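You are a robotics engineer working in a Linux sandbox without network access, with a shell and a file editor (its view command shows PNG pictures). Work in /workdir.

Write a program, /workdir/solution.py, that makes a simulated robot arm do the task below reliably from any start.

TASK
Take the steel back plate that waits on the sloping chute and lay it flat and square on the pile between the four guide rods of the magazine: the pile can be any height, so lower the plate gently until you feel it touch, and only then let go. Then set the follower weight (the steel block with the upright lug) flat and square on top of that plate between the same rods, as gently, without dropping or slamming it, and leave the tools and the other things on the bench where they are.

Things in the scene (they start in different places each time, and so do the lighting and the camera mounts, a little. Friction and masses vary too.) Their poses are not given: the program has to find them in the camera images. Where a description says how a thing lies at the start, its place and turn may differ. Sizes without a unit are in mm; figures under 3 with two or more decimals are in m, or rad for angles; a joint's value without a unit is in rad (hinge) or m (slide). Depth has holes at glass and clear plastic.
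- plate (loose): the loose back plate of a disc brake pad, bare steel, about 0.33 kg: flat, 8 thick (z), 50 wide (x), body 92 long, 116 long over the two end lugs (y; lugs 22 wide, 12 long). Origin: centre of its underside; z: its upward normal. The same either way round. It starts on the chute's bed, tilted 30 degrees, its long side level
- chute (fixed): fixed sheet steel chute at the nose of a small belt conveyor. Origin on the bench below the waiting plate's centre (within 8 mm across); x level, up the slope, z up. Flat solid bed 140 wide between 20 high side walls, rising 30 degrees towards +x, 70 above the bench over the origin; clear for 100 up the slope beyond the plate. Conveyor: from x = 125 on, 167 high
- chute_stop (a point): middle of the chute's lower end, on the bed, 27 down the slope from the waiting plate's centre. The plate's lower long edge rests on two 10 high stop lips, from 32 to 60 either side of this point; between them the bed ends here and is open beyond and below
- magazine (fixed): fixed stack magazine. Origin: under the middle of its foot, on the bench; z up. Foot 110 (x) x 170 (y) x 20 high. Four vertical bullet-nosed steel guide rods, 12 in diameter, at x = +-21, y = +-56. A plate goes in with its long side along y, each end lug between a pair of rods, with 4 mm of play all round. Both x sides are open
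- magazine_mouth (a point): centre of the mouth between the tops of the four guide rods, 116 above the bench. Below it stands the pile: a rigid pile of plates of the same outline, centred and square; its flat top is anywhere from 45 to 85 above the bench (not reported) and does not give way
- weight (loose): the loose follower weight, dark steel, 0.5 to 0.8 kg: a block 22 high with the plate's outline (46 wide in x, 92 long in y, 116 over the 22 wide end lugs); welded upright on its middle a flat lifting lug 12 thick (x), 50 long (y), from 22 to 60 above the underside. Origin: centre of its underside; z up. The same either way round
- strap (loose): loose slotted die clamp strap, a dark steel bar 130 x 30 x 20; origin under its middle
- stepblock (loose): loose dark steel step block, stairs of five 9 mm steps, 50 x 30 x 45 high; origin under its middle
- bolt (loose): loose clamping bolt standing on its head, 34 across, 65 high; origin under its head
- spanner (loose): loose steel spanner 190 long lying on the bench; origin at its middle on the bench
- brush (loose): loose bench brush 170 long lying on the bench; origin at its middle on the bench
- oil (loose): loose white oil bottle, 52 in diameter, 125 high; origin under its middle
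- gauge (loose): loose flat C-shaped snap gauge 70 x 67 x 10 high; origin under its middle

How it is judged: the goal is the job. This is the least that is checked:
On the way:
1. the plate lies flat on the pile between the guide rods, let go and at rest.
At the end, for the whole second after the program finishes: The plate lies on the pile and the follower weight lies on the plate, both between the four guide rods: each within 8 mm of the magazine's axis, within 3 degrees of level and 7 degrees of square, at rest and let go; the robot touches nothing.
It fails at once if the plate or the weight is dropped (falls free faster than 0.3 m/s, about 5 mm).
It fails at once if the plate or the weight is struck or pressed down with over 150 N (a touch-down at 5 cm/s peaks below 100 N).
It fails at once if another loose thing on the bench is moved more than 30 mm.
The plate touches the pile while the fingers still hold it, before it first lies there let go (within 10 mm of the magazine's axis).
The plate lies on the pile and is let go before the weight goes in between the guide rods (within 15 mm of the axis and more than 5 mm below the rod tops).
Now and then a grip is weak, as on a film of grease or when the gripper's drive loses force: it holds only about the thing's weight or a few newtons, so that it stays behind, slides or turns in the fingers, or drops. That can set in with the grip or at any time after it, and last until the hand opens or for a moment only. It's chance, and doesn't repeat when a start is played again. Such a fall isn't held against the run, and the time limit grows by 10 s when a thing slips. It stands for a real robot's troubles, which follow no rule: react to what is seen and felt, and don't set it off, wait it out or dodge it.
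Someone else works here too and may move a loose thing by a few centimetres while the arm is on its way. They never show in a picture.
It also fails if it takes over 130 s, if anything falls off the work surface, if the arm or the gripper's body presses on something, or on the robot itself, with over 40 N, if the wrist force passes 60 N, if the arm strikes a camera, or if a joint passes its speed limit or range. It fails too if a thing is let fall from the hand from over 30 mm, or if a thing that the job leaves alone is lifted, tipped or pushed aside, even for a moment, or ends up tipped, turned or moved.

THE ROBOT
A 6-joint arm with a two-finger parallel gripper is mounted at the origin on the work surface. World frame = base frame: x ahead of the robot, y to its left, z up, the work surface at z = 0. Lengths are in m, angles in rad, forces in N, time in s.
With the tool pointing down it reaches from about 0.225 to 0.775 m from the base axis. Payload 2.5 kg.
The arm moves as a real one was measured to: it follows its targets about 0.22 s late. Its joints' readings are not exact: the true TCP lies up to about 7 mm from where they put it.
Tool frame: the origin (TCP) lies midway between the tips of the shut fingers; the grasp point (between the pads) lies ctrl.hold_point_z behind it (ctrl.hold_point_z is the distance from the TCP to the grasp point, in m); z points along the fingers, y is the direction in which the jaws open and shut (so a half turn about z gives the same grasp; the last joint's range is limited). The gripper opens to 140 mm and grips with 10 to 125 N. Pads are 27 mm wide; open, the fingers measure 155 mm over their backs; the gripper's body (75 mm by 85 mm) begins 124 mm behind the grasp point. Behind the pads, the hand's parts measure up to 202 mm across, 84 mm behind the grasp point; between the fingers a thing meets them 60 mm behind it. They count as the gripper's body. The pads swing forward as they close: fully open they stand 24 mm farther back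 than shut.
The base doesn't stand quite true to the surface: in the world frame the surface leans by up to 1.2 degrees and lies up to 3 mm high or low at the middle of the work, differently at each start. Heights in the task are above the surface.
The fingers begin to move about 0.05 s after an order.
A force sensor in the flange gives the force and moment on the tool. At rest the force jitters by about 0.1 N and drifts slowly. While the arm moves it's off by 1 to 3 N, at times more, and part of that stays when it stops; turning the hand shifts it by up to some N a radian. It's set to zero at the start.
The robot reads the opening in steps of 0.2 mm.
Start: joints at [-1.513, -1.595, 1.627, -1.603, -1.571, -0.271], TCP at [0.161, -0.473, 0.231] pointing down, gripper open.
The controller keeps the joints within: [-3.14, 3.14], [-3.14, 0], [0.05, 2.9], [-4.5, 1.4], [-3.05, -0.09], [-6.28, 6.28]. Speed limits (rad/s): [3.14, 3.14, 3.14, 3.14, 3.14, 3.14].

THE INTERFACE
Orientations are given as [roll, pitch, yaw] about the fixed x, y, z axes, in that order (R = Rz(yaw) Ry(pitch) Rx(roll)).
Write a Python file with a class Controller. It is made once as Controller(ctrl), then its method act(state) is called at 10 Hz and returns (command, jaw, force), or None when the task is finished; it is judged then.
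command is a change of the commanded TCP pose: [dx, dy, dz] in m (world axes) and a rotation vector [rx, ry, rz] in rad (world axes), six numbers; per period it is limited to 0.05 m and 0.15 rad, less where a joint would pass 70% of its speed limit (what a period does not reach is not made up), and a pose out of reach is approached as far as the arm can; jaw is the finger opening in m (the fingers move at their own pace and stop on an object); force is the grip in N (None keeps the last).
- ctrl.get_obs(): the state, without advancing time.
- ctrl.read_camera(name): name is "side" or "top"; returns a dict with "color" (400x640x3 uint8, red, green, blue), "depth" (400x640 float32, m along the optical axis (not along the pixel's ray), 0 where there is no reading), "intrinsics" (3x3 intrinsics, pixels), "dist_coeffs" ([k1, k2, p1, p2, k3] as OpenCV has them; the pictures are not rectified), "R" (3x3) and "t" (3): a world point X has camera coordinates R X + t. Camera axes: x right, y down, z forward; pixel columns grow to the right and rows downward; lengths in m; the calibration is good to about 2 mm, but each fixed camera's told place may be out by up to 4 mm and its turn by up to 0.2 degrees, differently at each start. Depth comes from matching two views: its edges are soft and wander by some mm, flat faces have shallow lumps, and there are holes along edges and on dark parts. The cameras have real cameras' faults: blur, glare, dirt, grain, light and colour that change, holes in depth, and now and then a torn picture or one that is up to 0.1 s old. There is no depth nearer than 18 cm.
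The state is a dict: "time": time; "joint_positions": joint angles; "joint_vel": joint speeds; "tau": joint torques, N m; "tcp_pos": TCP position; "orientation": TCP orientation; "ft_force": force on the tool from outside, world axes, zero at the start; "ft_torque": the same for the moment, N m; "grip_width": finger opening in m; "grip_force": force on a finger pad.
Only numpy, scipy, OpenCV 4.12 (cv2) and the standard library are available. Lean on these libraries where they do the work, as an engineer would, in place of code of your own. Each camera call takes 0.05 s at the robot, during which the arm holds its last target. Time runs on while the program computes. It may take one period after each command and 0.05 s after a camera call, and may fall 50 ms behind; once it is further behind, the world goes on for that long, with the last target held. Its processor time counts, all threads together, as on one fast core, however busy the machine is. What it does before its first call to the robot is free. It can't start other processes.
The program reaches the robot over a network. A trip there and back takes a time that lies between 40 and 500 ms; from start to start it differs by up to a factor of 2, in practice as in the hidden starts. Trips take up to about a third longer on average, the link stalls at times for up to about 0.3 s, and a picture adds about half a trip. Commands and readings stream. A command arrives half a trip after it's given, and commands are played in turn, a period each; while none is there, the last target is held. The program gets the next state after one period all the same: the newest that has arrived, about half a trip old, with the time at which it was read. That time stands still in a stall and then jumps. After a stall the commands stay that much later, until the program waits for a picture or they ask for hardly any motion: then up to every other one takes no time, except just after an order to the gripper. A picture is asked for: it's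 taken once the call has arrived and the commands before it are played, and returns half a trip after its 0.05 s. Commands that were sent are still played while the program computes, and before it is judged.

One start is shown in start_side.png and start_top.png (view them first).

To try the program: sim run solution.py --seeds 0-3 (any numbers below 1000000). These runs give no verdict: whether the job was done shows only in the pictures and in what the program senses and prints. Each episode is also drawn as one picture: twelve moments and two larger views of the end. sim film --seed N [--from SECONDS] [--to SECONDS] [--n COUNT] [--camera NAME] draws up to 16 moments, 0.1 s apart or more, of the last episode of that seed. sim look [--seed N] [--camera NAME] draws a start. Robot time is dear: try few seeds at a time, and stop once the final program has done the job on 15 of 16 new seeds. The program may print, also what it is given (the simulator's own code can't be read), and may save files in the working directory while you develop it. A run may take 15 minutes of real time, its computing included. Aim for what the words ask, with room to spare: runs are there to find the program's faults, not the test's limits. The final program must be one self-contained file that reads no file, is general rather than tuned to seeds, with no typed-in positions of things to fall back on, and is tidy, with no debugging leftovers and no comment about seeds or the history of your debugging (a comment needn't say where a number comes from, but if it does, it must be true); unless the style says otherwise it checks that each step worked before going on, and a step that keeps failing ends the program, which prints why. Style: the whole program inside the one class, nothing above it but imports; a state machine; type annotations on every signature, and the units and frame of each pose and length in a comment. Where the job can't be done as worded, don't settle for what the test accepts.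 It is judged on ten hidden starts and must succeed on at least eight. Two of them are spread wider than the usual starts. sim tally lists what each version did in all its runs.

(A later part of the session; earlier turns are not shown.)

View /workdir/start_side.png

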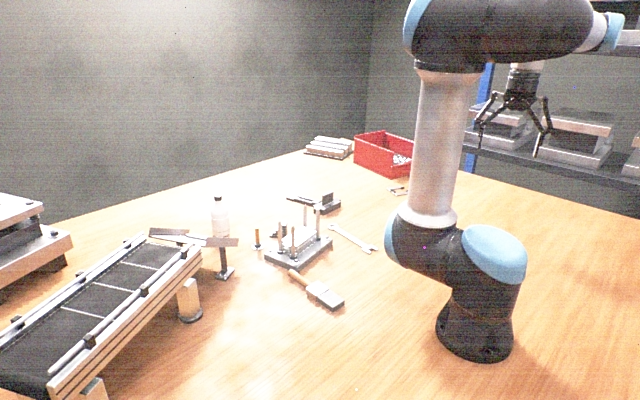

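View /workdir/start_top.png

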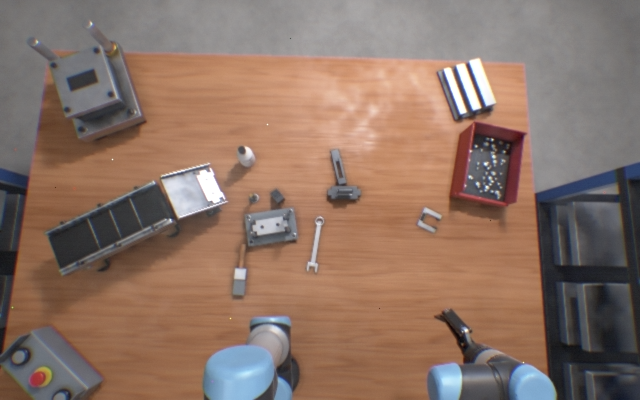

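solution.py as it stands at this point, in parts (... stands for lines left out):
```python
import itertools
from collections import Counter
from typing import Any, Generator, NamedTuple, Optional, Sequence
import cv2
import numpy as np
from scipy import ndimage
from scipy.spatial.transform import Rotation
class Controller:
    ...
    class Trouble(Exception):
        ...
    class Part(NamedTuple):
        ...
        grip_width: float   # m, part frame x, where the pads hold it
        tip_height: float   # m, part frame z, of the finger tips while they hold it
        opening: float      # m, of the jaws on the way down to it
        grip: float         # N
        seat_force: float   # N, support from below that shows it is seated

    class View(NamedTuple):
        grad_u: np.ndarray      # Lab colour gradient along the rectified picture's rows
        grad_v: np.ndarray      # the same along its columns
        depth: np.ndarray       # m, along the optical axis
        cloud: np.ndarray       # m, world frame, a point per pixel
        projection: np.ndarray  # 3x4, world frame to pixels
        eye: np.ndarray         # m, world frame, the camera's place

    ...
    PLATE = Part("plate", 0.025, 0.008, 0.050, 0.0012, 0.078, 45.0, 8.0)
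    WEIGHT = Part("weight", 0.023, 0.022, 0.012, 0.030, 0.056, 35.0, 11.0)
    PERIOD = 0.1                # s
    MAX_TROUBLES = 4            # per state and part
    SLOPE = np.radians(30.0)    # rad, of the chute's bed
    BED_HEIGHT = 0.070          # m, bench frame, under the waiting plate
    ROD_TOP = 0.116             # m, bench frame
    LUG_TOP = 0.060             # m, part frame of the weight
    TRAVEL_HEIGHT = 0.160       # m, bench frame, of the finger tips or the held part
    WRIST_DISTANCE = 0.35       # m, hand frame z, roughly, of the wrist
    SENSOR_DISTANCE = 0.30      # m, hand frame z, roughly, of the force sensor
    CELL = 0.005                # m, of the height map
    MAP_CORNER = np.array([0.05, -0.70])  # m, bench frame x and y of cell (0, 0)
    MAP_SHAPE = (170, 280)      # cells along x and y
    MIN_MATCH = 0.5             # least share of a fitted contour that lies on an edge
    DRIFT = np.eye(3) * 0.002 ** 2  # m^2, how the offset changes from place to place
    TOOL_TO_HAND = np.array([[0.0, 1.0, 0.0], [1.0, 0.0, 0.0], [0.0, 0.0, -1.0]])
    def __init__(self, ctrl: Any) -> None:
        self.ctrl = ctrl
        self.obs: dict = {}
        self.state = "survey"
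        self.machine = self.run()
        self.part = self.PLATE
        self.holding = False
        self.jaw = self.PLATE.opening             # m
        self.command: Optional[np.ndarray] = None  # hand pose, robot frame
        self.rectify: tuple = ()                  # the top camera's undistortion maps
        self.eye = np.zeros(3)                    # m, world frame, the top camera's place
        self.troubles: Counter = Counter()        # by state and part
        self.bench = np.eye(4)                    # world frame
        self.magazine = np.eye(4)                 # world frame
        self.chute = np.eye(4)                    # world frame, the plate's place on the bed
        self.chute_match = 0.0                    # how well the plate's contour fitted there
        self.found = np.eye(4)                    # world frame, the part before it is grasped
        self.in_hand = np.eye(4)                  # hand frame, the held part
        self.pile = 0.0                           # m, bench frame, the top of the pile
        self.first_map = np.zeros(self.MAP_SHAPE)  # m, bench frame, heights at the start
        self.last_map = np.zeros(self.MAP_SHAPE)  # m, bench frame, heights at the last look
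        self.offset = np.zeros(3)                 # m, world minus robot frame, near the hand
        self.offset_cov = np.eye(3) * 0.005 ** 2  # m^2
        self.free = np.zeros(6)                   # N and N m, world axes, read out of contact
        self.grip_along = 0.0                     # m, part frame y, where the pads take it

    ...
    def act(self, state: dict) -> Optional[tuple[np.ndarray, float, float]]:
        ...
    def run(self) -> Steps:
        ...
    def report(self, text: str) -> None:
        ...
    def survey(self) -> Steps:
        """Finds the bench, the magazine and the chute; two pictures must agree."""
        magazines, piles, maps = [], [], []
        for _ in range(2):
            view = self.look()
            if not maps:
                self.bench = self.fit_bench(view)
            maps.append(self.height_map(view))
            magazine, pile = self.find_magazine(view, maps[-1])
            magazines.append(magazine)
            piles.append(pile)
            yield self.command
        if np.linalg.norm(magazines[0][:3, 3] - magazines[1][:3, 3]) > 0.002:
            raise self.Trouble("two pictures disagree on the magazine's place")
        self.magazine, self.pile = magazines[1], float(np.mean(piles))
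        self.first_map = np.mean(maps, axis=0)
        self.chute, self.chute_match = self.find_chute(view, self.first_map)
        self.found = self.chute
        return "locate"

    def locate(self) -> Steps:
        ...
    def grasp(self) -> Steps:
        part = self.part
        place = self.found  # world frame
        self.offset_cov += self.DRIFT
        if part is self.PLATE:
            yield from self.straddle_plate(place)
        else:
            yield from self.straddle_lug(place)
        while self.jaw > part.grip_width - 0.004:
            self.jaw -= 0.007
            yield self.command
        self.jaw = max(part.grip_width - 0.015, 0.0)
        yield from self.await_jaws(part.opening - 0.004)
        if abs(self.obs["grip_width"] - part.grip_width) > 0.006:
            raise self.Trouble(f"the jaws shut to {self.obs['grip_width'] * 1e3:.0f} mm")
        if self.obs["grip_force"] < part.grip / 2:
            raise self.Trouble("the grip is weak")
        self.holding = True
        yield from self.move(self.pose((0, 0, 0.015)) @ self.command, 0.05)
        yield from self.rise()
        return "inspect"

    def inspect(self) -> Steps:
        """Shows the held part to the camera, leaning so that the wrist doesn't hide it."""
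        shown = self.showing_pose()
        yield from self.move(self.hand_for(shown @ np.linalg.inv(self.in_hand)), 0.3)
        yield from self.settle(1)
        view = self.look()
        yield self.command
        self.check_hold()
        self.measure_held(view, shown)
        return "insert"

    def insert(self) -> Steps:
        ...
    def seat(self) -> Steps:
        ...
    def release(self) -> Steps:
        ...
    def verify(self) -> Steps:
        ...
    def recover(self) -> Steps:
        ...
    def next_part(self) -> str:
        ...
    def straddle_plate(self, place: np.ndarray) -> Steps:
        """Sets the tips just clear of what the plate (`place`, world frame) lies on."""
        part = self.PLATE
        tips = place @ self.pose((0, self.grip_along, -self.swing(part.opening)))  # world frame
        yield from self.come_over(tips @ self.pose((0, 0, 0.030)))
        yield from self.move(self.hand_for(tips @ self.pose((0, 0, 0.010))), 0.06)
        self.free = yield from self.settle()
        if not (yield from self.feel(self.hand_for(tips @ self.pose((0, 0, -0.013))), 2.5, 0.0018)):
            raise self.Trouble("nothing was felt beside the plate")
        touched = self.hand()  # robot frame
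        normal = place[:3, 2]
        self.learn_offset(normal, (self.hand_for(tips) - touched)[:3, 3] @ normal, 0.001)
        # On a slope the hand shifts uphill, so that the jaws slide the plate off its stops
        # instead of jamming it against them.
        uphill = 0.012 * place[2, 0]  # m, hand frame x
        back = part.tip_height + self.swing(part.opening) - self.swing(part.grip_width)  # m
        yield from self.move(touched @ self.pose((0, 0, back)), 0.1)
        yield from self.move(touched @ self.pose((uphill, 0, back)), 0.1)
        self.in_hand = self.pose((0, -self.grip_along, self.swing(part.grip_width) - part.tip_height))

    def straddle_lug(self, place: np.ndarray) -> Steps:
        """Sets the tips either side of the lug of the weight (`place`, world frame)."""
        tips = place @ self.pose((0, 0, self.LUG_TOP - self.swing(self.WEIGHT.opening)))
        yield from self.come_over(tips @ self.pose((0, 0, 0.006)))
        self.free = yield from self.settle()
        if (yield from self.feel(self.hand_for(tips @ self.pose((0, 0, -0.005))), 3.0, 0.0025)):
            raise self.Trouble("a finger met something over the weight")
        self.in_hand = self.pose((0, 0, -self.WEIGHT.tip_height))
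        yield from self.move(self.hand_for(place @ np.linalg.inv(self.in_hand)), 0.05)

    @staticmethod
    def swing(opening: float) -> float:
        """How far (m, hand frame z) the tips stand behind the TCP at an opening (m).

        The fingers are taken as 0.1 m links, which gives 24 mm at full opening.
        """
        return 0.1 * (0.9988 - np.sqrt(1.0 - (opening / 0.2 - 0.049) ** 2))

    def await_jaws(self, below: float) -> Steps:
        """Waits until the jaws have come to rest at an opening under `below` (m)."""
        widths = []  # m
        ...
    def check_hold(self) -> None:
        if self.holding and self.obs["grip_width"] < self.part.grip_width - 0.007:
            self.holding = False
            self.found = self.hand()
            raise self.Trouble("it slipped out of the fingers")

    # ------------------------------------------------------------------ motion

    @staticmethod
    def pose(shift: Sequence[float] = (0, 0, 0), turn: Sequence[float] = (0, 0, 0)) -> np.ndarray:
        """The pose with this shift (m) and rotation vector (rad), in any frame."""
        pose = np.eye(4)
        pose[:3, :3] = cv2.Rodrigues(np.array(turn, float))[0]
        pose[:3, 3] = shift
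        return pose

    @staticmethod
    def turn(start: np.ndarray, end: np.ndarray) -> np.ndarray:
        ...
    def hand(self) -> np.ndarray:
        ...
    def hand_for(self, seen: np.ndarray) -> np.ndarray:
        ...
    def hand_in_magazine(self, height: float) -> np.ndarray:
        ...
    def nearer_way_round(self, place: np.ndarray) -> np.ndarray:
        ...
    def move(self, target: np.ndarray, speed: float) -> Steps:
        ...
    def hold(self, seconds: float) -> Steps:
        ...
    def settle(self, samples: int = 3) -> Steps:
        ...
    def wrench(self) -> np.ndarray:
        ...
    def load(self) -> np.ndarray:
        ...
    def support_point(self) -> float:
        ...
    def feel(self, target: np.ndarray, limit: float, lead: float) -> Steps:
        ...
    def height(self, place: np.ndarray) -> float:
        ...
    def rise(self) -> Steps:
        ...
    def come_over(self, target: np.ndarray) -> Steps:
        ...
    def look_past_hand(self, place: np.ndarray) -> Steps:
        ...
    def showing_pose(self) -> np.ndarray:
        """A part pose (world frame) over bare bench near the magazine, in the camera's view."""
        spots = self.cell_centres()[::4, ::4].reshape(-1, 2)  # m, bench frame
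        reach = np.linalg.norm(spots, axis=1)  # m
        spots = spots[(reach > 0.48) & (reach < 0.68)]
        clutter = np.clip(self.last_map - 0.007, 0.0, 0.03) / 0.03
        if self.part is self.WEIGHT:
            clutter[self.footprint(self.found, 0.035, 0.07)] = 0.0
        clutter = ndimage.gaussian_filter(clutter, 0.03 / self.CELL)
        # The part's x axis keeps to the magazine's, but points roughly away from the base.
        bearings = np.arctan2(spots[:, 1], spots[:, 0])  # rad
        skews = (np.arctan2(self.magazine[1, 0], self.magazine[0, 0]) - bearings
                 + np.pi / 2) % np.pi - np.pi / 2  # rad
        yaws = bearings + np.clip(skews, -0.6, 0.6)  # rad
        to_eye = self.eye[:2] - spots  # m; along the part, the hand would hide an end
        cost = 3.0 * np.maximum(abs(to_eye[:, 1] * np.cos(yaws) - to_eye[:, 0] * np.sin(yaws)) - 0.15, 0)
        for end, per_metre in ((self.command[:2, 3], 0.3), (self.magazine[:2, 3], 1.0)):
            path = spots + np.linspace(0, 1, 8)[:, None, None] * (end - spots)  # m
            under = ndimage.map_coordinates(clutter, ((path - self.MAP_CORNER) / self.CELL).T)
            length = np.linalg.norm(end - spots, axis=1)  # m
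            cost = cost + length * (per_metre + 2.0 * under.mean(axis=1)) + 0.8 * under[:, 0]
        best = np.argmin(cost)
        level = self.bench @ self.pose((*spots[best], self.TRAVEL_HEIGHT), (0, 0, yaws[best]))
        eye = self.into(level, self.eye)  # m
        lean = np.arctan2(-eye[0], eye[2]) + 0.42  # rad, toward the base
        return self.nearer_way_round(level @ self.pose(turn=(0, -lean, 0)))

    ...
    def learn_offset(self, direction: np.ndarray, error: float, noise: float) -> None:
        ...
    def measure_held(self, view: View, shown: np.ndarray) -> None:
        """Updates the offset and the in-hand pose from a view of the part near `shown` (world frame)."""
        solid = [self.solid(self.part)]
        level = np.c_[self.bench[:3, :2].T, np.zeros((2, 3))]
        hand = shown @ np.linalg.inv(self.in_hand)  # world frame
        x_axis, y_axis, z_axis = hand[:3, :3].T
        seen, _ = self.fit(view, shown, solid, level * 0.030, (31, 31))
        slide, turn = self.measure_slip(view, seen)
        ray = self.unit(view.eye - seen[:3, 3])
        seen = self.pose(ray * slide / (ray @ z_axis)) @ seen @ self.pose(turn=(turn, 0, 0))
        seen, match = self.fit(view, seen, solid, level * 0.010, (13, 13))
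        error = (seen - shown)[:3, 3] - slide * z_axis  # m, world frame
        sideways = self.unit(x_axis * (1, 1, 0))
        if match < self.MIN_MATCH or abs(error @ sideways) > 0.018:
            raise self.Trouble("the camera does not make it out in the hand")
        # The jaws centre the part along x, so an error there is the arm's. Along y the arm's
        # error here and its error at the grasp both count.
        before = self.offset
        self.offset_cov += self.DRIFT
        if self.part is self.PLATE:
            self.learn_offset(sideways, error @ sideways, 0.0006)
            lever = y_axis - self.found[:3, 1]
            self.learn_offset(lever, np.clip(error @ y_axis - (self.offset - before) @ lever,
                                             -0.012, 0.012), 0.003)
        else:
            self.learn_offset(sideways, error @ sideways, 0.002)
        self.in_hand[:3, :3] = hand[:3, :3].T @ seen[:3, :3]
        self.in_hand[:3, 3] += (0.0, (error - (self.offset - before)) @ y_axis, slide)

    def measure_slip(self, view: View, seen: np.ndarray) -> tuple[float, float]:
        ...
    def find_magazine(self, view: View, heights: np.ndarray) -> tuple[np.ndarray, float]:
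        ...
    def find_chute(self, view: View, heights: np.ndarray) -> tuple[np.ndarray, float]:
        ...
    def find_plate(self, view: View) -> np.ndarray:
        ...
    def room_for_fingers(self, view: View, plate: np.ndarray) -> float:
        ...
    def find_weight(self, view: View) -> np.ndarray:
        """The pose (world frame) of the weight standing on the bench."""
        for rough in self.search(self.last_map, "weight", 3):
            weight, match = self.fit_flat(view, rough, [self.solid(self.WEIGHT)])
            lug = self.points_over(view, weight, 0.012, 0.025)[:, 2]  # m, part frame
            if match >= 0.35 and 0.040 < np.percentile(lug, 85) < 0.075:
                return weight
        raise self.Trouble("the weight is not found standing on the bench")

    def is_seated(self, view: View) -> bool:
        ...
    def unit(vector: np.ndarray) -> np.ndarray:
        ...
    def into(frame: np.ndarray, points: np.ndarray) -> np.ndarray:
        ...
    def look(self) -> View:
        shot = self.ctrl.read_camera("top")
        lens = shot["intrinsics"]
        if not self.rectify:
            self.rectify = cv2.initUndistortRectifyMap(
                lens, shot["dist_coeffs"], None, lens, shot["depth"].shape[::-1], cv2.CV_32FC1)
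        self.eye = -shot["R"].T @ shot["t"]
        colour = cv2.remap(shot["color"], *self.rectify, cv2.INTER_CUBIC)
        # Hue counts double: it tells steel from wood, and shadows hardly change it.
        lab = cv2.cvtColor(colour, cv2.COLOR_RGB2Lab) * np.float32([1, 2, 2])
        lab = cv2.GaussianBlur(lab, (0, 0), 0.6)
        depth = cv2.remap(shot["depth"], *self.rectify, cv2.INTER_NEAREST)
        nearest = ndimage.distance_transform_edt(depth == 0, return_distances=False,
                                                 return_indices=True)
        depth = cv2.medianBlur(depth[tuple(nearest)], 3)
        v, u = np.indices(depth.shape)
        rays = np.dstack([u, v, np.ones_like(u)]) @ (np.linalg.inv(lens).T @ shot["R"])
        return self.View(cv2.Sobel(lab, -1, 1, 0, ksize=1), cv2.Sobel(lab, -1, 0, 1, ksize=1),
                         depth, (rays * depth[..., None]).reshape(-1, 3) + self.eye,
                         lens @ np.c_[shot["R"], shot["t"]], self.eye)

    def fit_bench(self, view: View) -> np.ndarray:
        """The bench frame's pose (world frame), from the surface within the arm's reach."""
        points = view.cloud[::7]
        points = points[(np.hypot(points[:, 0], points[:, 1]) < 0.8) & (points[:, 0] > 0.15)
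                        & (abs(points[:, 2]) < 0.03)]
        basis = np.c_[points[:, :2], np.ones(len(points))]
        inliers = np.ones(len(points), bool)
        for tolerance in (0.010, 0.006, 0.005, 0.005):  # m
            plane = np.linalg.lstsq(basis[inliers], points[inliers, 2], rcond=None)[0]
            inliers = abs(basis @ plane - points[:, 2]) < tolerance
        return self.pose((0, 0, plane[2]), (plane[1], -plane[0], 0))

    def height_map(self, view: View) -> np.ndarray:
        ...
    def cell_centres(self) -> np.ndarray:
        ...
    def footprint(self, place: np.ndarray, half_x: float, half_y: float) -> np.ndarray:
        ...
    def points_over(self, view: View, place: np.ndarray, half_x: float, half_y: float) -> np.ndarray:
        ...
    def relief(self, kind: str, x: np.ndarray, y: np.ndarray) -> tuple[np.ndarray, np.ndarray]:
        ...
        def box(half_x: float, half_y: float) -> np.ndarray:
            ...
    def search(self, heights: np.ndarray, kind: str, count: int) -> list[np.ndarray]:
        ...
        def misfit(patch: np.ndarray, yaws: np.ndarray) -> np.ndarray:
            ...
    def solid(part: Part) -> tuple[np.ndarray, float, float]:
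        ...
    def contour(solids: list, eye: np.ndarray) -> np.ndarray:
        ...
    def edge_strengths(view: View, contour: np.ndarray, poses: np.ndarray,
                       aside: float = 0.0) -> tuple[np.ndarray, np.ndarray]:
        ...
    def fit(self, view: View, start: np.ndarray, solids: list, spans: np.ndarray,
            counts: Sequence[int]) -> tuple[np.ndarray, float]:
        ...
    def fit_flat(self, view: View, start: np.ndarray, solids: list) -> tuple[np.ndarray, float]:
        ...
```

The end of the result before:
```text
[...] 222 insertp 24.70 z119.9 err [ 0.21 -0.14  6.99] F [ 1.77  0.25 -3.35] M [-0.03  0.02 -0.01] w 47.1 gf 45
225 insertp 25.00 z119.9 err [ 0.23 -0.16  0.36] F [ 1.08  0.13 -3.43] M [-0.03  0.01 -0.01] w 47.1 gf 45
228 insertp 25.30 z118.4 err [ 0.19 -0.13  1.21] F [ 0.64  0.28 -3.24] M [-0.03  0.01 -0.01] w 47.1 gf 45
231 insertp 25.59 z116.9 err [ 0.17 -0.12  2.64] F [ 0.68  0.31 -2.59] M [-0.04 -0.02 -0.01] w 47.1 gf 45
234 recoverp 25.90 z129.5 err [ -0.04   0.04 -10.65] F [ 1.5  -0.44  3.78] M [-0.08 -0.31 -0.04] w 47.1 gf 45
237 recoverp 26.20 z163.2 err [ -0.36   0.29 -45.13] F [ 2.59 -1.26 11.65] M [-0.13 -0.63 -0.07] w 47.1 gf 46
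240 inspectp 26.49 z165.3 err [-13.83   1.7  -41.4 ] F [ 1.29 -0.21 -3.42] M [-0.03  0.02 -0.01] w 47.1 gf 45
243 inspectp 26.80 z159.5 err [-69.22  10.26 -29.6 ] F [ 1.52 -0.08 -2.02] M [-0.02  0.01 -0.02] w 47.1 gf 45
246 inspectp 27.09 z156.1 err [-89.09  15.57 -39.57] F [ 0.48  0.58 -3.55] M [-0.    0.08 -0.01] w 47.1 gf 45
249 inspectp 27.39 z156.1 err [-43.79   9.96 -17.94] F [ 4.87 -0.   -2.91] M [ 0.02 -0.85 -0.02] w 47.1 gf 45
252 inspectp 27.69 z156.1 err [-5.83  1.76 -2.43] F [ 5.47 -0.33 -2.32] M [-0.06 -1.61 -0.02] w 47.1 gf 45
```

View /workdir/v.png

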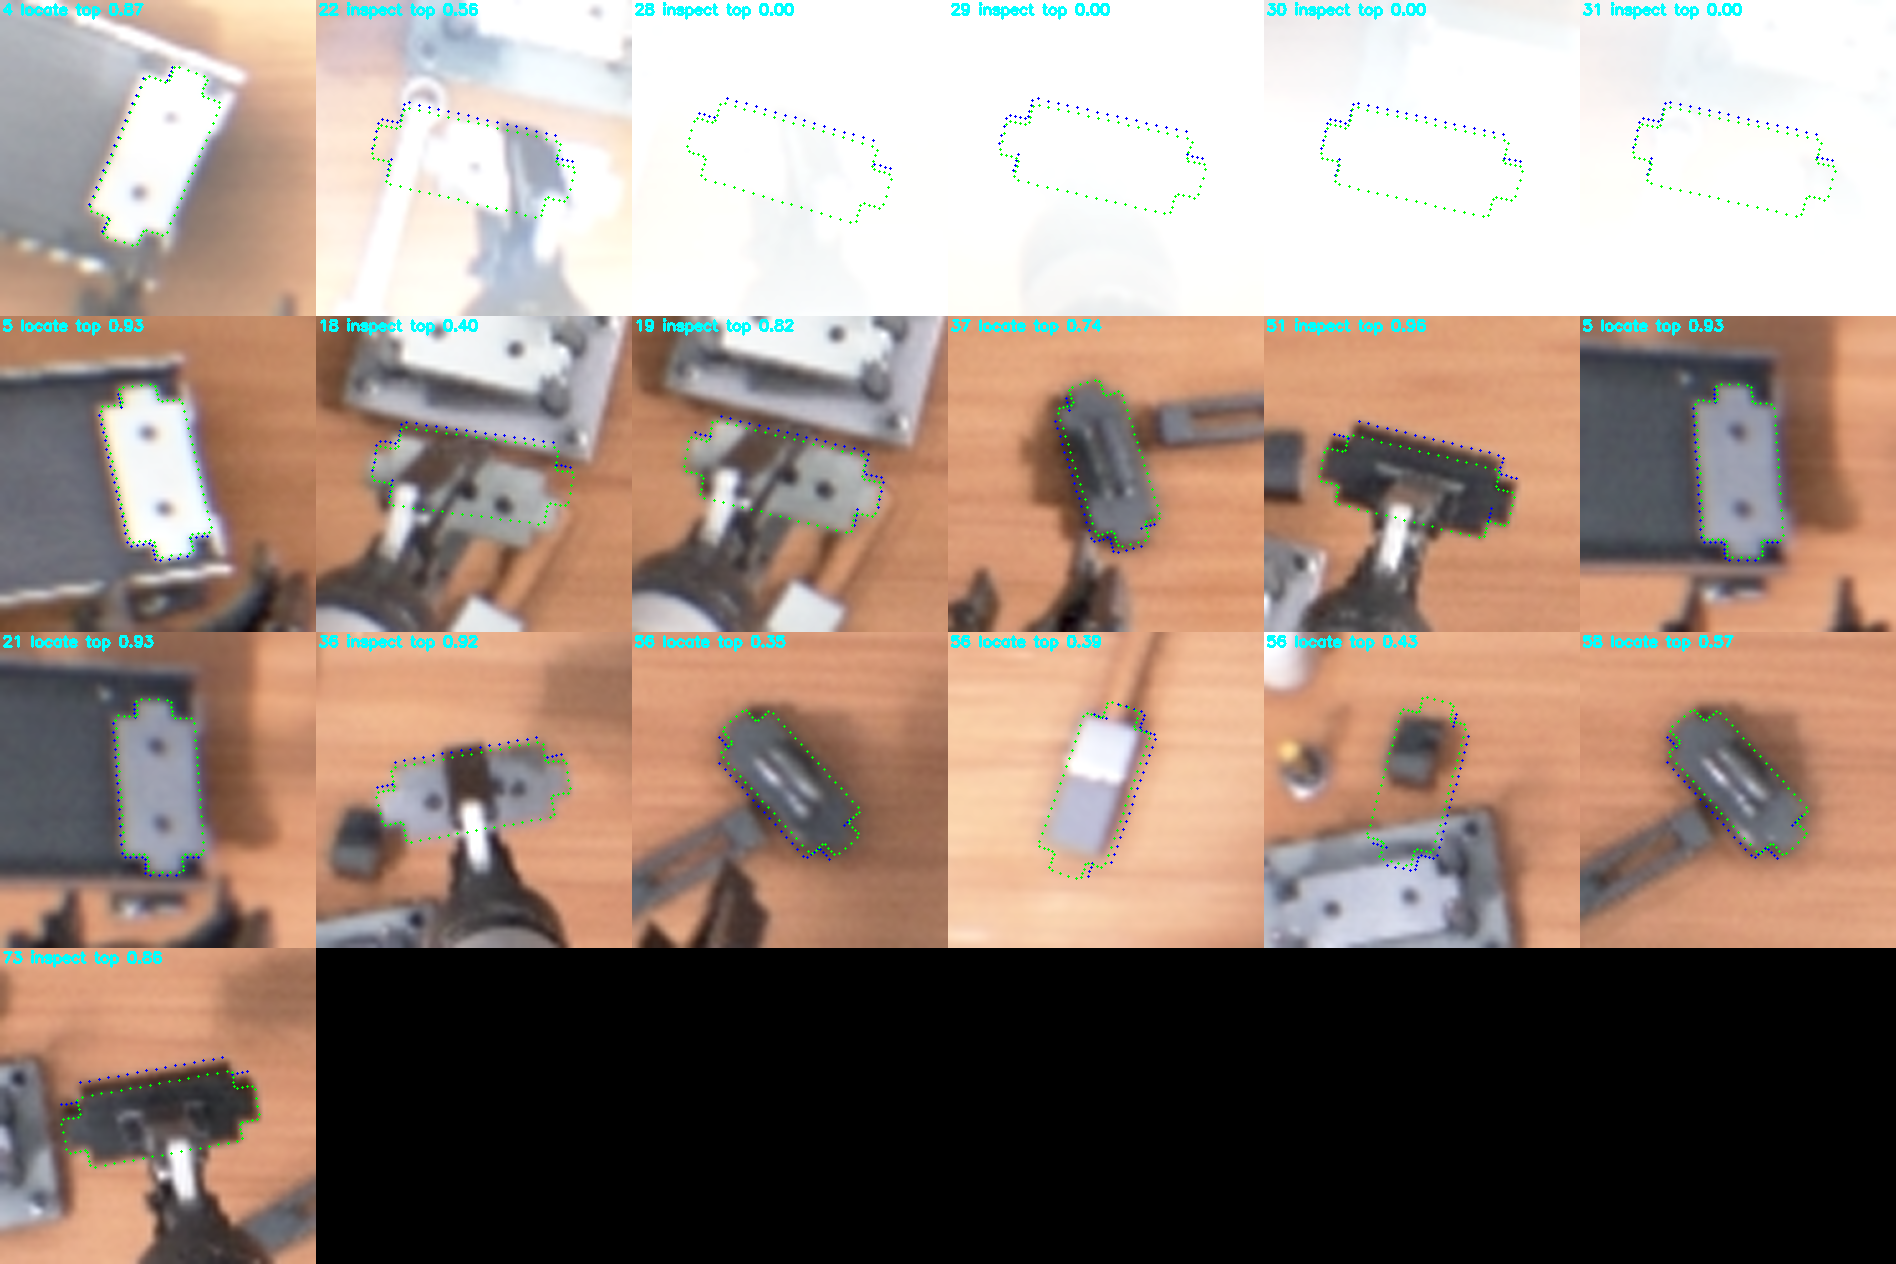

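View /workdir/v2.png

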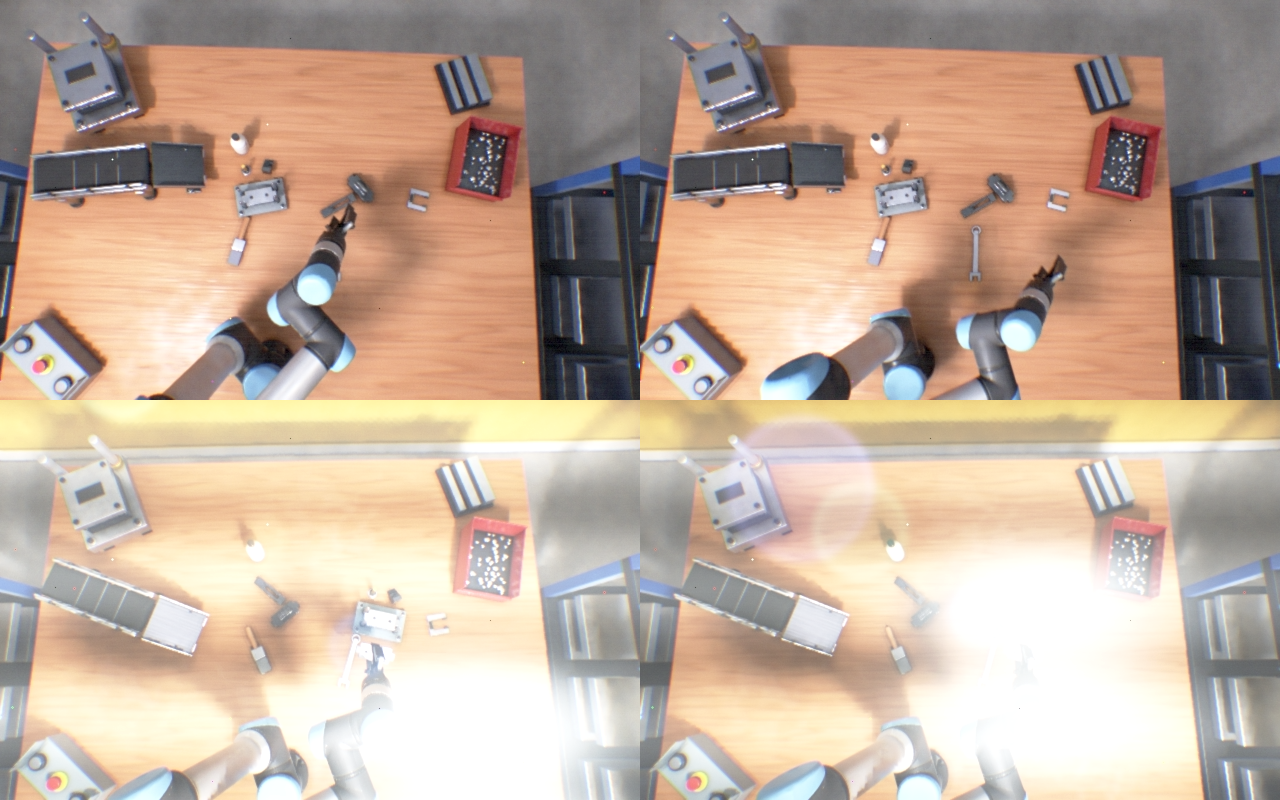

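```bash
cd /workdir; python3 - <<'E'
exec(open('ed.py').read())
sub("        grad_u: np.ndarray      # Lab","        glare: np.ndarray       # which pixels are washed out\n        grad_u: np.ndarray      # Lab")
sub("        return self.View(cv2.Sobel(lab, -1, 1, 0, ksize=1), cv2.Sobel(lab, -1, 0, 1, ksize=1),\n                         depth,","        return self.View(lab[..., 0] > 240, *self.gradients(lab), depth,\n                        ")
sub("    def fit_bench(",'''    @staticmethod
    def gradients(picture: np.ndarray) -> tuple[np.ndarray, np.ndarray]:
        return cv2.Sobel(picture, -1, 1, 0, ksize=1), cv2.Sobel(picture, -1, 0, 1, ksize=1)

    def fit_bench(''')
sub("        self.eye = np.zeros(3)                    # m, world frame, the top camera's place\n","        self.first_view: Optional[Controller.View] = None\n")
sub("        self.eye = -shot[\"R\"].T @ shot[\"t\"]","        eye = -shot[\"R\"].T @ shot[\"t\"]  # m, world frame")
sub(".reshape(-1, 3) + self.eye,",".reshape(-1, 3) + eye,")
sub('shot["t"]], self.eye)','shot["t"]], eye)')
s=s.replace("self.eye","self.first_view.eye")
sub("        self.first_map = np.mean(maps, axis=0)\n","        self.first_view, self.first_map = view, np.mean(maps, axis=0)\n")
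sub("        self.holding = True\n","        self.holding = True\n        self.at_grasp = self.offset, self.offset_cov, self.in_hand\n        self.shown_at = []\n")
sub("        self.free = np.zeros(6) ","        self.at_grasp: tuple = ()                 # offset, offset_cov and in_hand at the grasp\n        self.shown_at: list = []                  # m, bench frame x and y, spots used since\n        self.free = np.zeros(6) ")
sub("        shown = self.showing_pose()\n","        self.offset, self.offset_cov, self.in_hand = self.at_grasp\n        shown = self.showing_pose()\n")
s=s.replace("self.offset_cov += self.DRIFT","self.offset_cov = self.offset_cov + self.DRIFT")
sub('''        self.in_hand[:3, :3] = hand[:3, :3].T @ seen[:3, :3]
        self.in_hand[:3, 3] += (0.0, (error - (self.offset - before)) @ y_axis, slide)
''','''        along = (error - (self.offset - before)) @ y_axis  # m, hand frame y
        self.in_hand = self.in_hand @ self.pose((0.0, along, slide), (turn, 0, 0))
''')
sub("        hand = shown @ np.linalg.inv(self.in_hand)  # world frame\n        x_axis, y_axis, z_axis = hand[:3, :3].T\n        seen, _ = self.fit(view, shown, solid, level * 0.030, (31, 31))\n",
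'''        x_axis, y_axis, z_axis = shown[:3, :3].T
        # Its silhouette in depth is rough but unmistakable; the colour edges then refine it.
        near = view.depth < (view.projection @ shown)[2, 3] + 0.06
        grad_u, grad_v = self.gradients(cv2.GaussianBlur(np.float32(np.dstack([near * 200] * 3)), (0, 0), 1.5))
        seen, _ = self.fit(view._replace(grad_u=grad_u, grad_v=grad_v), shown, solid,
                           level * 0.030, (21, 21))
''')
sub("level * 0.010, (13, 13))","level * 0.008, (13, 13))")
sub("        if match < self.MIN_MATCH or abs(error","        # A poorer fit will do after two looks, as the way into the magazine is felt anyway.\n        if match < (0.6 if len(self.shown_at) < 3 else 0.3) or abs(error")
sub("        for end, per_metre in",'''        # Glare and other things' edges behind the part would hide its own.
        view = self.first_view
        busy = np.linalg.norm(np.dstack([view.grad_u, view.grad_v]), axis=2) > 30
        u, v, w = (view.projection @ self.bench
                   @ np.c_[spots, np.full(len(spots), self.TRAVEL_HEIGHT), np.ones(len(spots))].T)
        for flaw, blur, price in ((busy, 12, 1.5), (view.glare, 25, 0.8)):  # blur in pixels
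            flaw = cv2.GaussianBlur(np.float32(flaw), (0, 0), blur)
            cost += price * ndimage.map_coordinates(flaw, [v / w, u / w], order=1)
        for used in self.shown_at:
            cost += np.linalg.norm(spots - used, axis=1) < 0.09
        for end, per_metre in''')
sub("+ 0.8 * under[:, 0]","+ 0.5 * under[:, 0]")
sub("        eye = self.into(level, self.first_view.eye)  # m\n        lean = np.arctan2(-eye[0], eye[2]) + 0.42  # rad, toward the base\n",
"        eye = self.into(level, view.eye)  # m\n        lean = np.arctan2(-eye[0], eye[2]) + 0.42 + 0.12 * (len(self.shown_at) % 2)  # rad\n        self.shown_at.append(spots[best])\n")
sub("to_eye = self.first_view.eye[:2]","to_eye = self.first_view.eye[:2]")
rep("            weight, match = self.fit_flat","                return weight",'''            weight, _ = self.fit_flat(view, rough, [self.solid(self.WEIGHT)])
            _, y, z = self.points_over(view, weight, 0.013, 0.048).T  # m, part frame
            ends = np.array([np.median(z[y * sign > 0.032]) for sign in (-1, 1)])  # m
            lug = np.percentile(z[abs(y) < 0.025], 85)  # m
            if (abs(ends - self.WEIGHT.thickness) < 0.010).all() and 0.042 < lug < 0.075:
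''')
sub("tips @ self.pose((0, 0, 0.010))), 0.06)","tips @ self.pose((0, 0, 0.012))), 0.06)")
sub("(0, 0, -0.013))), 2.5, 0.0018)","(0, 0, -0.015))), 2.5, 0.0014)")
sub("(0, 0, -0.005))), 3.0, 0.0025)","(0, 0, -0.005))), 3.0, 0.002)")
save()
E
cat > off4.py <<'E'
import pickle,glob,numpy as np
from solution import *
np.set_printoptions(precision=1,suppress=True,linewidth=200)
class D(Controller):
    def fit(s,*a):
        r=Controller.fit(s,*a);s.f.append(r);return r
for fn in sorted(glob.glob('data/r_*')+glob.glob('old/r_*')):
    d=pickle.load(open(fn,'rb'));seen=set();o=[]
    for k,start,solids,T,m in d['fits']:
        sh=d['shots'][k]
        if sh[3]!='top' or k in seen:continue
        seen.add(k)
        class F:
            def read_camera(s,n):return sh[4]
        c=D(F());c.f=[];c.bench=d['bench'];c.magazine=d['M'];c.part=c.PLATE if sh[2]=='plate' else c.WEIGHT
        if sh[1]=='inspect':
            v=c.look()
            try:c.measure_held(v,start);ok=''
            except c.Trouble:ok='X'
            o.append('%s%s depth-col %s col %s m%.2f %s'%(ok,sh[2][0],c.into(c.f[1][0],c.f[0][0][:3,3])[:2]*1e3,c.into(start,c.f[1][0][:3,3])[:2]*1e3,c.f[1][1],'SLIP' if abs(c.in_hand[2,1:]-(1e-9,1,0)[0:3]*np.array([0,1,0])).max()>1e-3 else ''))
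        elif sh[1]=='locate' and sh[2]=='weight':
            v=c.look();c.last_map=c.height_map(v)
            try:c.find_weight(v);o.append('W%d'%len(c.f))
            except c.Trouble:o.append('Wfail')
    print(fn,' | '.join(o))
E
python3 off4.py
```

```text
data/r_100_79.pkl p depth-col [ 1.5 -2.1] col [-5.1  5.6] m0.88  | W1 | w depth-col [0.  0.2] col [-1.3  2.6] m0.87 
data/r_104_44.pkl p depth-col [-0.2  3.1] col [3.2 2.9] m0.79  | W1 | w depth-col [-0.3  1.2] col [ 0.6 -3.2] m0.92 
data/r_110_-12.pkl p depth-col [-0.1  0. ] col [2.5 3.9] m1.00  | W1 | W1 | w depth-col [-1.6  1.4] col [-0.5 -2.4] m0.86 
data/r_112_61.pkl p depth-col [ 0.7 -0.1] col [1.3 1.4] m0.92  | W1 | w depth-col [-1.2 -1.4] col [-1.   0.1] m0.96 
data/r_113_25.pkl p depth-col [-2.8  2.1] col [6.6 6.5] m0.77  | W1 | w depth-col [-2.  -1.5] col [-2.5 -0.4] m0.96 
data/r_119_-8.pkl Xp depth-col [3.9 2.3] col [-3.7 -5.2] m0.56  | p depth-col [0.2 0.2] col [ 0.5 -3.9] m0.91  | W1 | w depth-col [ 0.7 -0.1] col [-1.1  3.9] m0.96 
data/r_131_19.pkl p depth-col [0.1 0. ] col [0.1 0.4] m0.96  | W1 | w depth-col [ 0.3 -1.1] col [-0.5 -2.1] m0.88 
data/r_98_64.pkl p depth-col [-1.7 -1.3] col [4.8 2.9] m0.66  | Xp depth-col [-2.8  2.8] col [ 2.7 24.4] m0.00  | Xp depth-col [3.2 2.2] col [-3.9 24.6] m0.00  | Xp depth-col [3.2 2.2] col [-2.7 23.7] m0.00  | Xp depth-col [0.4 3.2] col [ 0.1 22.7] m0.00 
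old/r_102_22.pkl p depth-col [-0.1 -1.8] col [ 1.5 -1.8] m0.83  | W1 | w depth-col [ 0.3 -0.6] col [-1.7  4.2] m0.96 
old/r_105_47.pkl p depth-col [-1.9 -1.7] col [ 2.8 -1.2] m1.00  | W1 | w depth-col [-1.5  0.8] col [-0.1  0.5] m0.93 
old/r_112_6.pkl p depth-col [-1.5 -2.1] col [ 1.7 -4.1] m1.00  | W1 | w depth-col [ 0.5 -0.5] col [-0.4 -0.2] m0.96 
old/r_113_25.pkl p depth-col [-0.3  0.4] col [6.5 7.6] m0.77  | W1 | w depth-col [-1.7  0.8] col [-2.2 -0.9] m0.96 
old/r_116_11.pkl p depth-col [-2.6  0.3] col [  4.6 -10. ] m0.92  | W1 | w depth-col [-1.5  1.6] col [2.4 3.8] m0.88 
old/r_123_-14.pkl p depth-col [0. 0.] col [-2.6 -4.1] m0.83  | W1 | w depth-col [ 1.4 -2.9] col [-0.5 -1.1] m0.74 
old/r_130_42.pkl p depth-col [0.2 0.9] col [-0.9 -0.8] m0.69  | W1 | w depth-col [1.5 0.7] col [0.6 2.4] m0.88 
old/r_138_23.pkl p depth-col [-0.7 -0. ] col [-1.2 -2. ] m1.00  | W1 | w depth-col [ 0.5 -1.4] col [1.  3.7] m0.96
```

```bash
cd /workdir; python3 - <<'E'
exec(open('ed.py').read())
rep("        # Its silhouette in depth","        # The jaws centre",'''        # Its silhouette in depth is rough but unmistakable; the colour edges then refine it.
        near = np.float32(view.depth < (view.projection @ shown)[2, 3] + 0.06)
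        grad_u, grad_v = self.gradients(cv2.GaussianBlur(np.dstack([200 * near] * 3), (0, 0), 1.5))
        silhouette = view._replace(grad_u=grad_u, grad_v=grad_v)
        rough, _ = self.fit(silhouette, shown, solid, level * 0.030, (21, 21))
        slide, turn = self.measure_slip(view, rough)
        ray = self.unit(view.eye - rough[:3, 3])
        rough = self.pose(ray * slide / (ray @ z_axis)) @ rough @ self.pose(turn=(turn, 0, 0))
        rough, rough_match = self.fit(silhouette, rough, solid, level * 0.010, (9, 9))
        seen, match = self.fit(view, rough, solid, level * 0.006, (11, 11))
        if match < 0.6 or np.linalg.norm((seen - rough)[:3, 3]) > 0.005:
            # After a second poor look depth alone will do, as the way in is felt anyway.
            if len(self.shown_at) < 2 or rough_match < self.MIN_MATCH:
                raise self.Trouble("the camera does not make it out in the hand")
            seen = rough
        error = (seen - shown)[:3, 3] - slide * z_axis  # m, world frame
        sideways = self.unit(x_axis * (1, 1, 0))
        if abs(error @ sideways) > 0.018:
            raise self.Trouble("it is not seen between the fingers")
''')
save()
E
mv data/r_* old/; sed -i 's/s.fits\[-1:\]/s.fits[-2:]/' mkdev.py; python3 mkdev.py; python3 -c "import dev" && sim run dev.py --seeds 11,15-21 2>&1 | grep -v drawn
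```

```text
seed 11: ran (73.17 s, 0.33 s of it while the program computed)
  peaks (forces smoothed over 0.04 s; joint_speed as a share of its limit): {'wrist_N': 37.36, 'joint_speed': 0.4}
  printed:
      71.5 s  done weight: the plate and the weight lie on the pile
    data/r_98_64.pkl pile 71.7 24.2 held [0.  7.3 0.7] tilt 0.0 m [0.76, 0.65] | held: moved 4 m 0.57 | 54.7 held [  0.    0.8 -30. ] tilt 0.0 m [0.92, 0.92] pile-err ['-2.0', '-0.5']
seed 15: ran (72.58 s, 0.32 s of it while the program computed)
  peaks (forces smoothed over 0.04 s; joint_speed as a share of its limit): {'wrist_N': 21.31, 'joint_speed': 0.45}
  printed:
      70.8 s  done weight: the plate and the weight lie on the pile
    data/r_111_61.pkl pile 59.7 19.0 held [0.  1.8 0.7] tilt 0.0 m [0.68, 0.96] | held: moved 4 m 0.89 | 51.2 held [  0.    0.9 -30. ] tilt 0.0 m [0.81, 0.96] pile-err ['-5.8', '-1.5']
seed 16: ran (70.41 s, 0.33 s of it while the program computed)
  peaks (forces smoothed over 0.04 s; joint_speed as a share of its limit): {'wrist_N': 25.5, 'joint_speed': 0.51}
  printed:
       4.8 s  locate plate: the plate is not found
      68.8 s  done weight: the plate and the weight lie on the pile
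    data/r_136_41.pkl pile 64.7 21.9 held [0.  4.2 0.7] tilt 0.0 m [0.72, 0.96] | held: moved 2 m 0.89 | 51.0 held [  0.   0. -30.] tilt 0.0 m [0.79, 0.96] pile-err ['-4.0', '-0.2']
seed 17: ran (62.93 s, 0.35 s of it while the program computed)
  peaks (forces smoothed over 0.04 s; joint_speed as a share of its limit): {'wrist_N': 15.08, 'joint_speed': 0.43}
  printed:
      61.3 s  done weight: the plate and the weight lie on the pile
    data/r_109_60.pkl pile 67.1 17.2 held [0.  5.3 0.7] tilt 0.0 m [0.76, 0.87] | held: moved 1 m 0.75 | 45.7 held [  0.    0.4 -30. ] tilt 0.0 m [0.83, 0.96] pile-err ['-4.0', '-5.0']
seed 18: ran (63.37 s, 0.25 s of it while the program computed)
  peaks (forces smoothed over 0.04 s; joint_speed as a share of its limit): {'wrist_N': 21.16, 'joint_speed': 0.5}
  printed:
      61.7 s  done weight: the plate and the weight lie on the pile
    data/r_125_58.pkl pile 74.0 18.8 held [0.  4.  0.7] tilt 0.0 m [0.79, 0.92] | held: moved 3 m 0.60 | 46.5 held [  0.    0.9 -30. ] tilt 0.0 m [0.51, 0.92] pile-err ['-4.8', '-2.2']
seed 19: ran (88.06 s, 0.36 s of it while the program computed)
  peaks (forces smoothed over 0.04 s; joint_speed as a share of its limit): {'wrist_N': 23.1, 'joint_speed': 0.41}
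  printed:
      15.8 s  grasp plate: it slipped out of the fingers
      86.3 s  done weight: the plate and the weight lie on the pile
    data/r_112_56.pkl pile 61.0 36.6 held [ 0.  -1.3  0.7] tilt 0.0 m [0.85, 0.87] | held: moved 3 m 0.78 | 68.1 held [  0.   -1.7 -30. ] tilt 0.0 m [0.83, 0.96] pile-err ['-2.9', '-2.2']
seed 20: ran (81.94 s, 0.32 s of it while the program computed)
  peaks (forces smoothed over 0.04 s; joint_speed as a share of its limit): {'wrist_N': 27.05, 'joint_speed': 0.5}
  printed:
      80.2 s  done weight: the plate and the weight lie on the pile
    data/r_92_70.pkl pile 76.6 26.7 held [0.  3.9 0.7] tilt 0.0 m [0.87, 0.92] | held: moved 1 m 0.53 | 62.2 held [  0.  -7. -30.] tilt 0.0 m [0.88, 0.96] pile-err ['-0.5', '1.0']
seed 21: ran (86.04 s, 0.36 s of it while the program computed)
  peaks (forces smoothed over 0.04 s; joint_speed as a share of its limit): {'wrist_N': 42.45, 'joint_speed': 0.43}
  printed:
      47.3 s  grasp weight: it slipped out of the fingers
      84.4 s  done weight: the plate and the weight lie on the pile
    data/r_113_47.pkl pile 53.4 20.7 held [ 0.  -2.1  0.7] tilt 0.0 m [0.8, 0.96] | held: moved 1 m 0.75 | held: moved 10 m 0.42 | 64.9 held [  0.    2.5 -30. ] tilt 0.0 m [0.8, 0.88] pile-err ['-4.9', '-1.6']
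8 run
```

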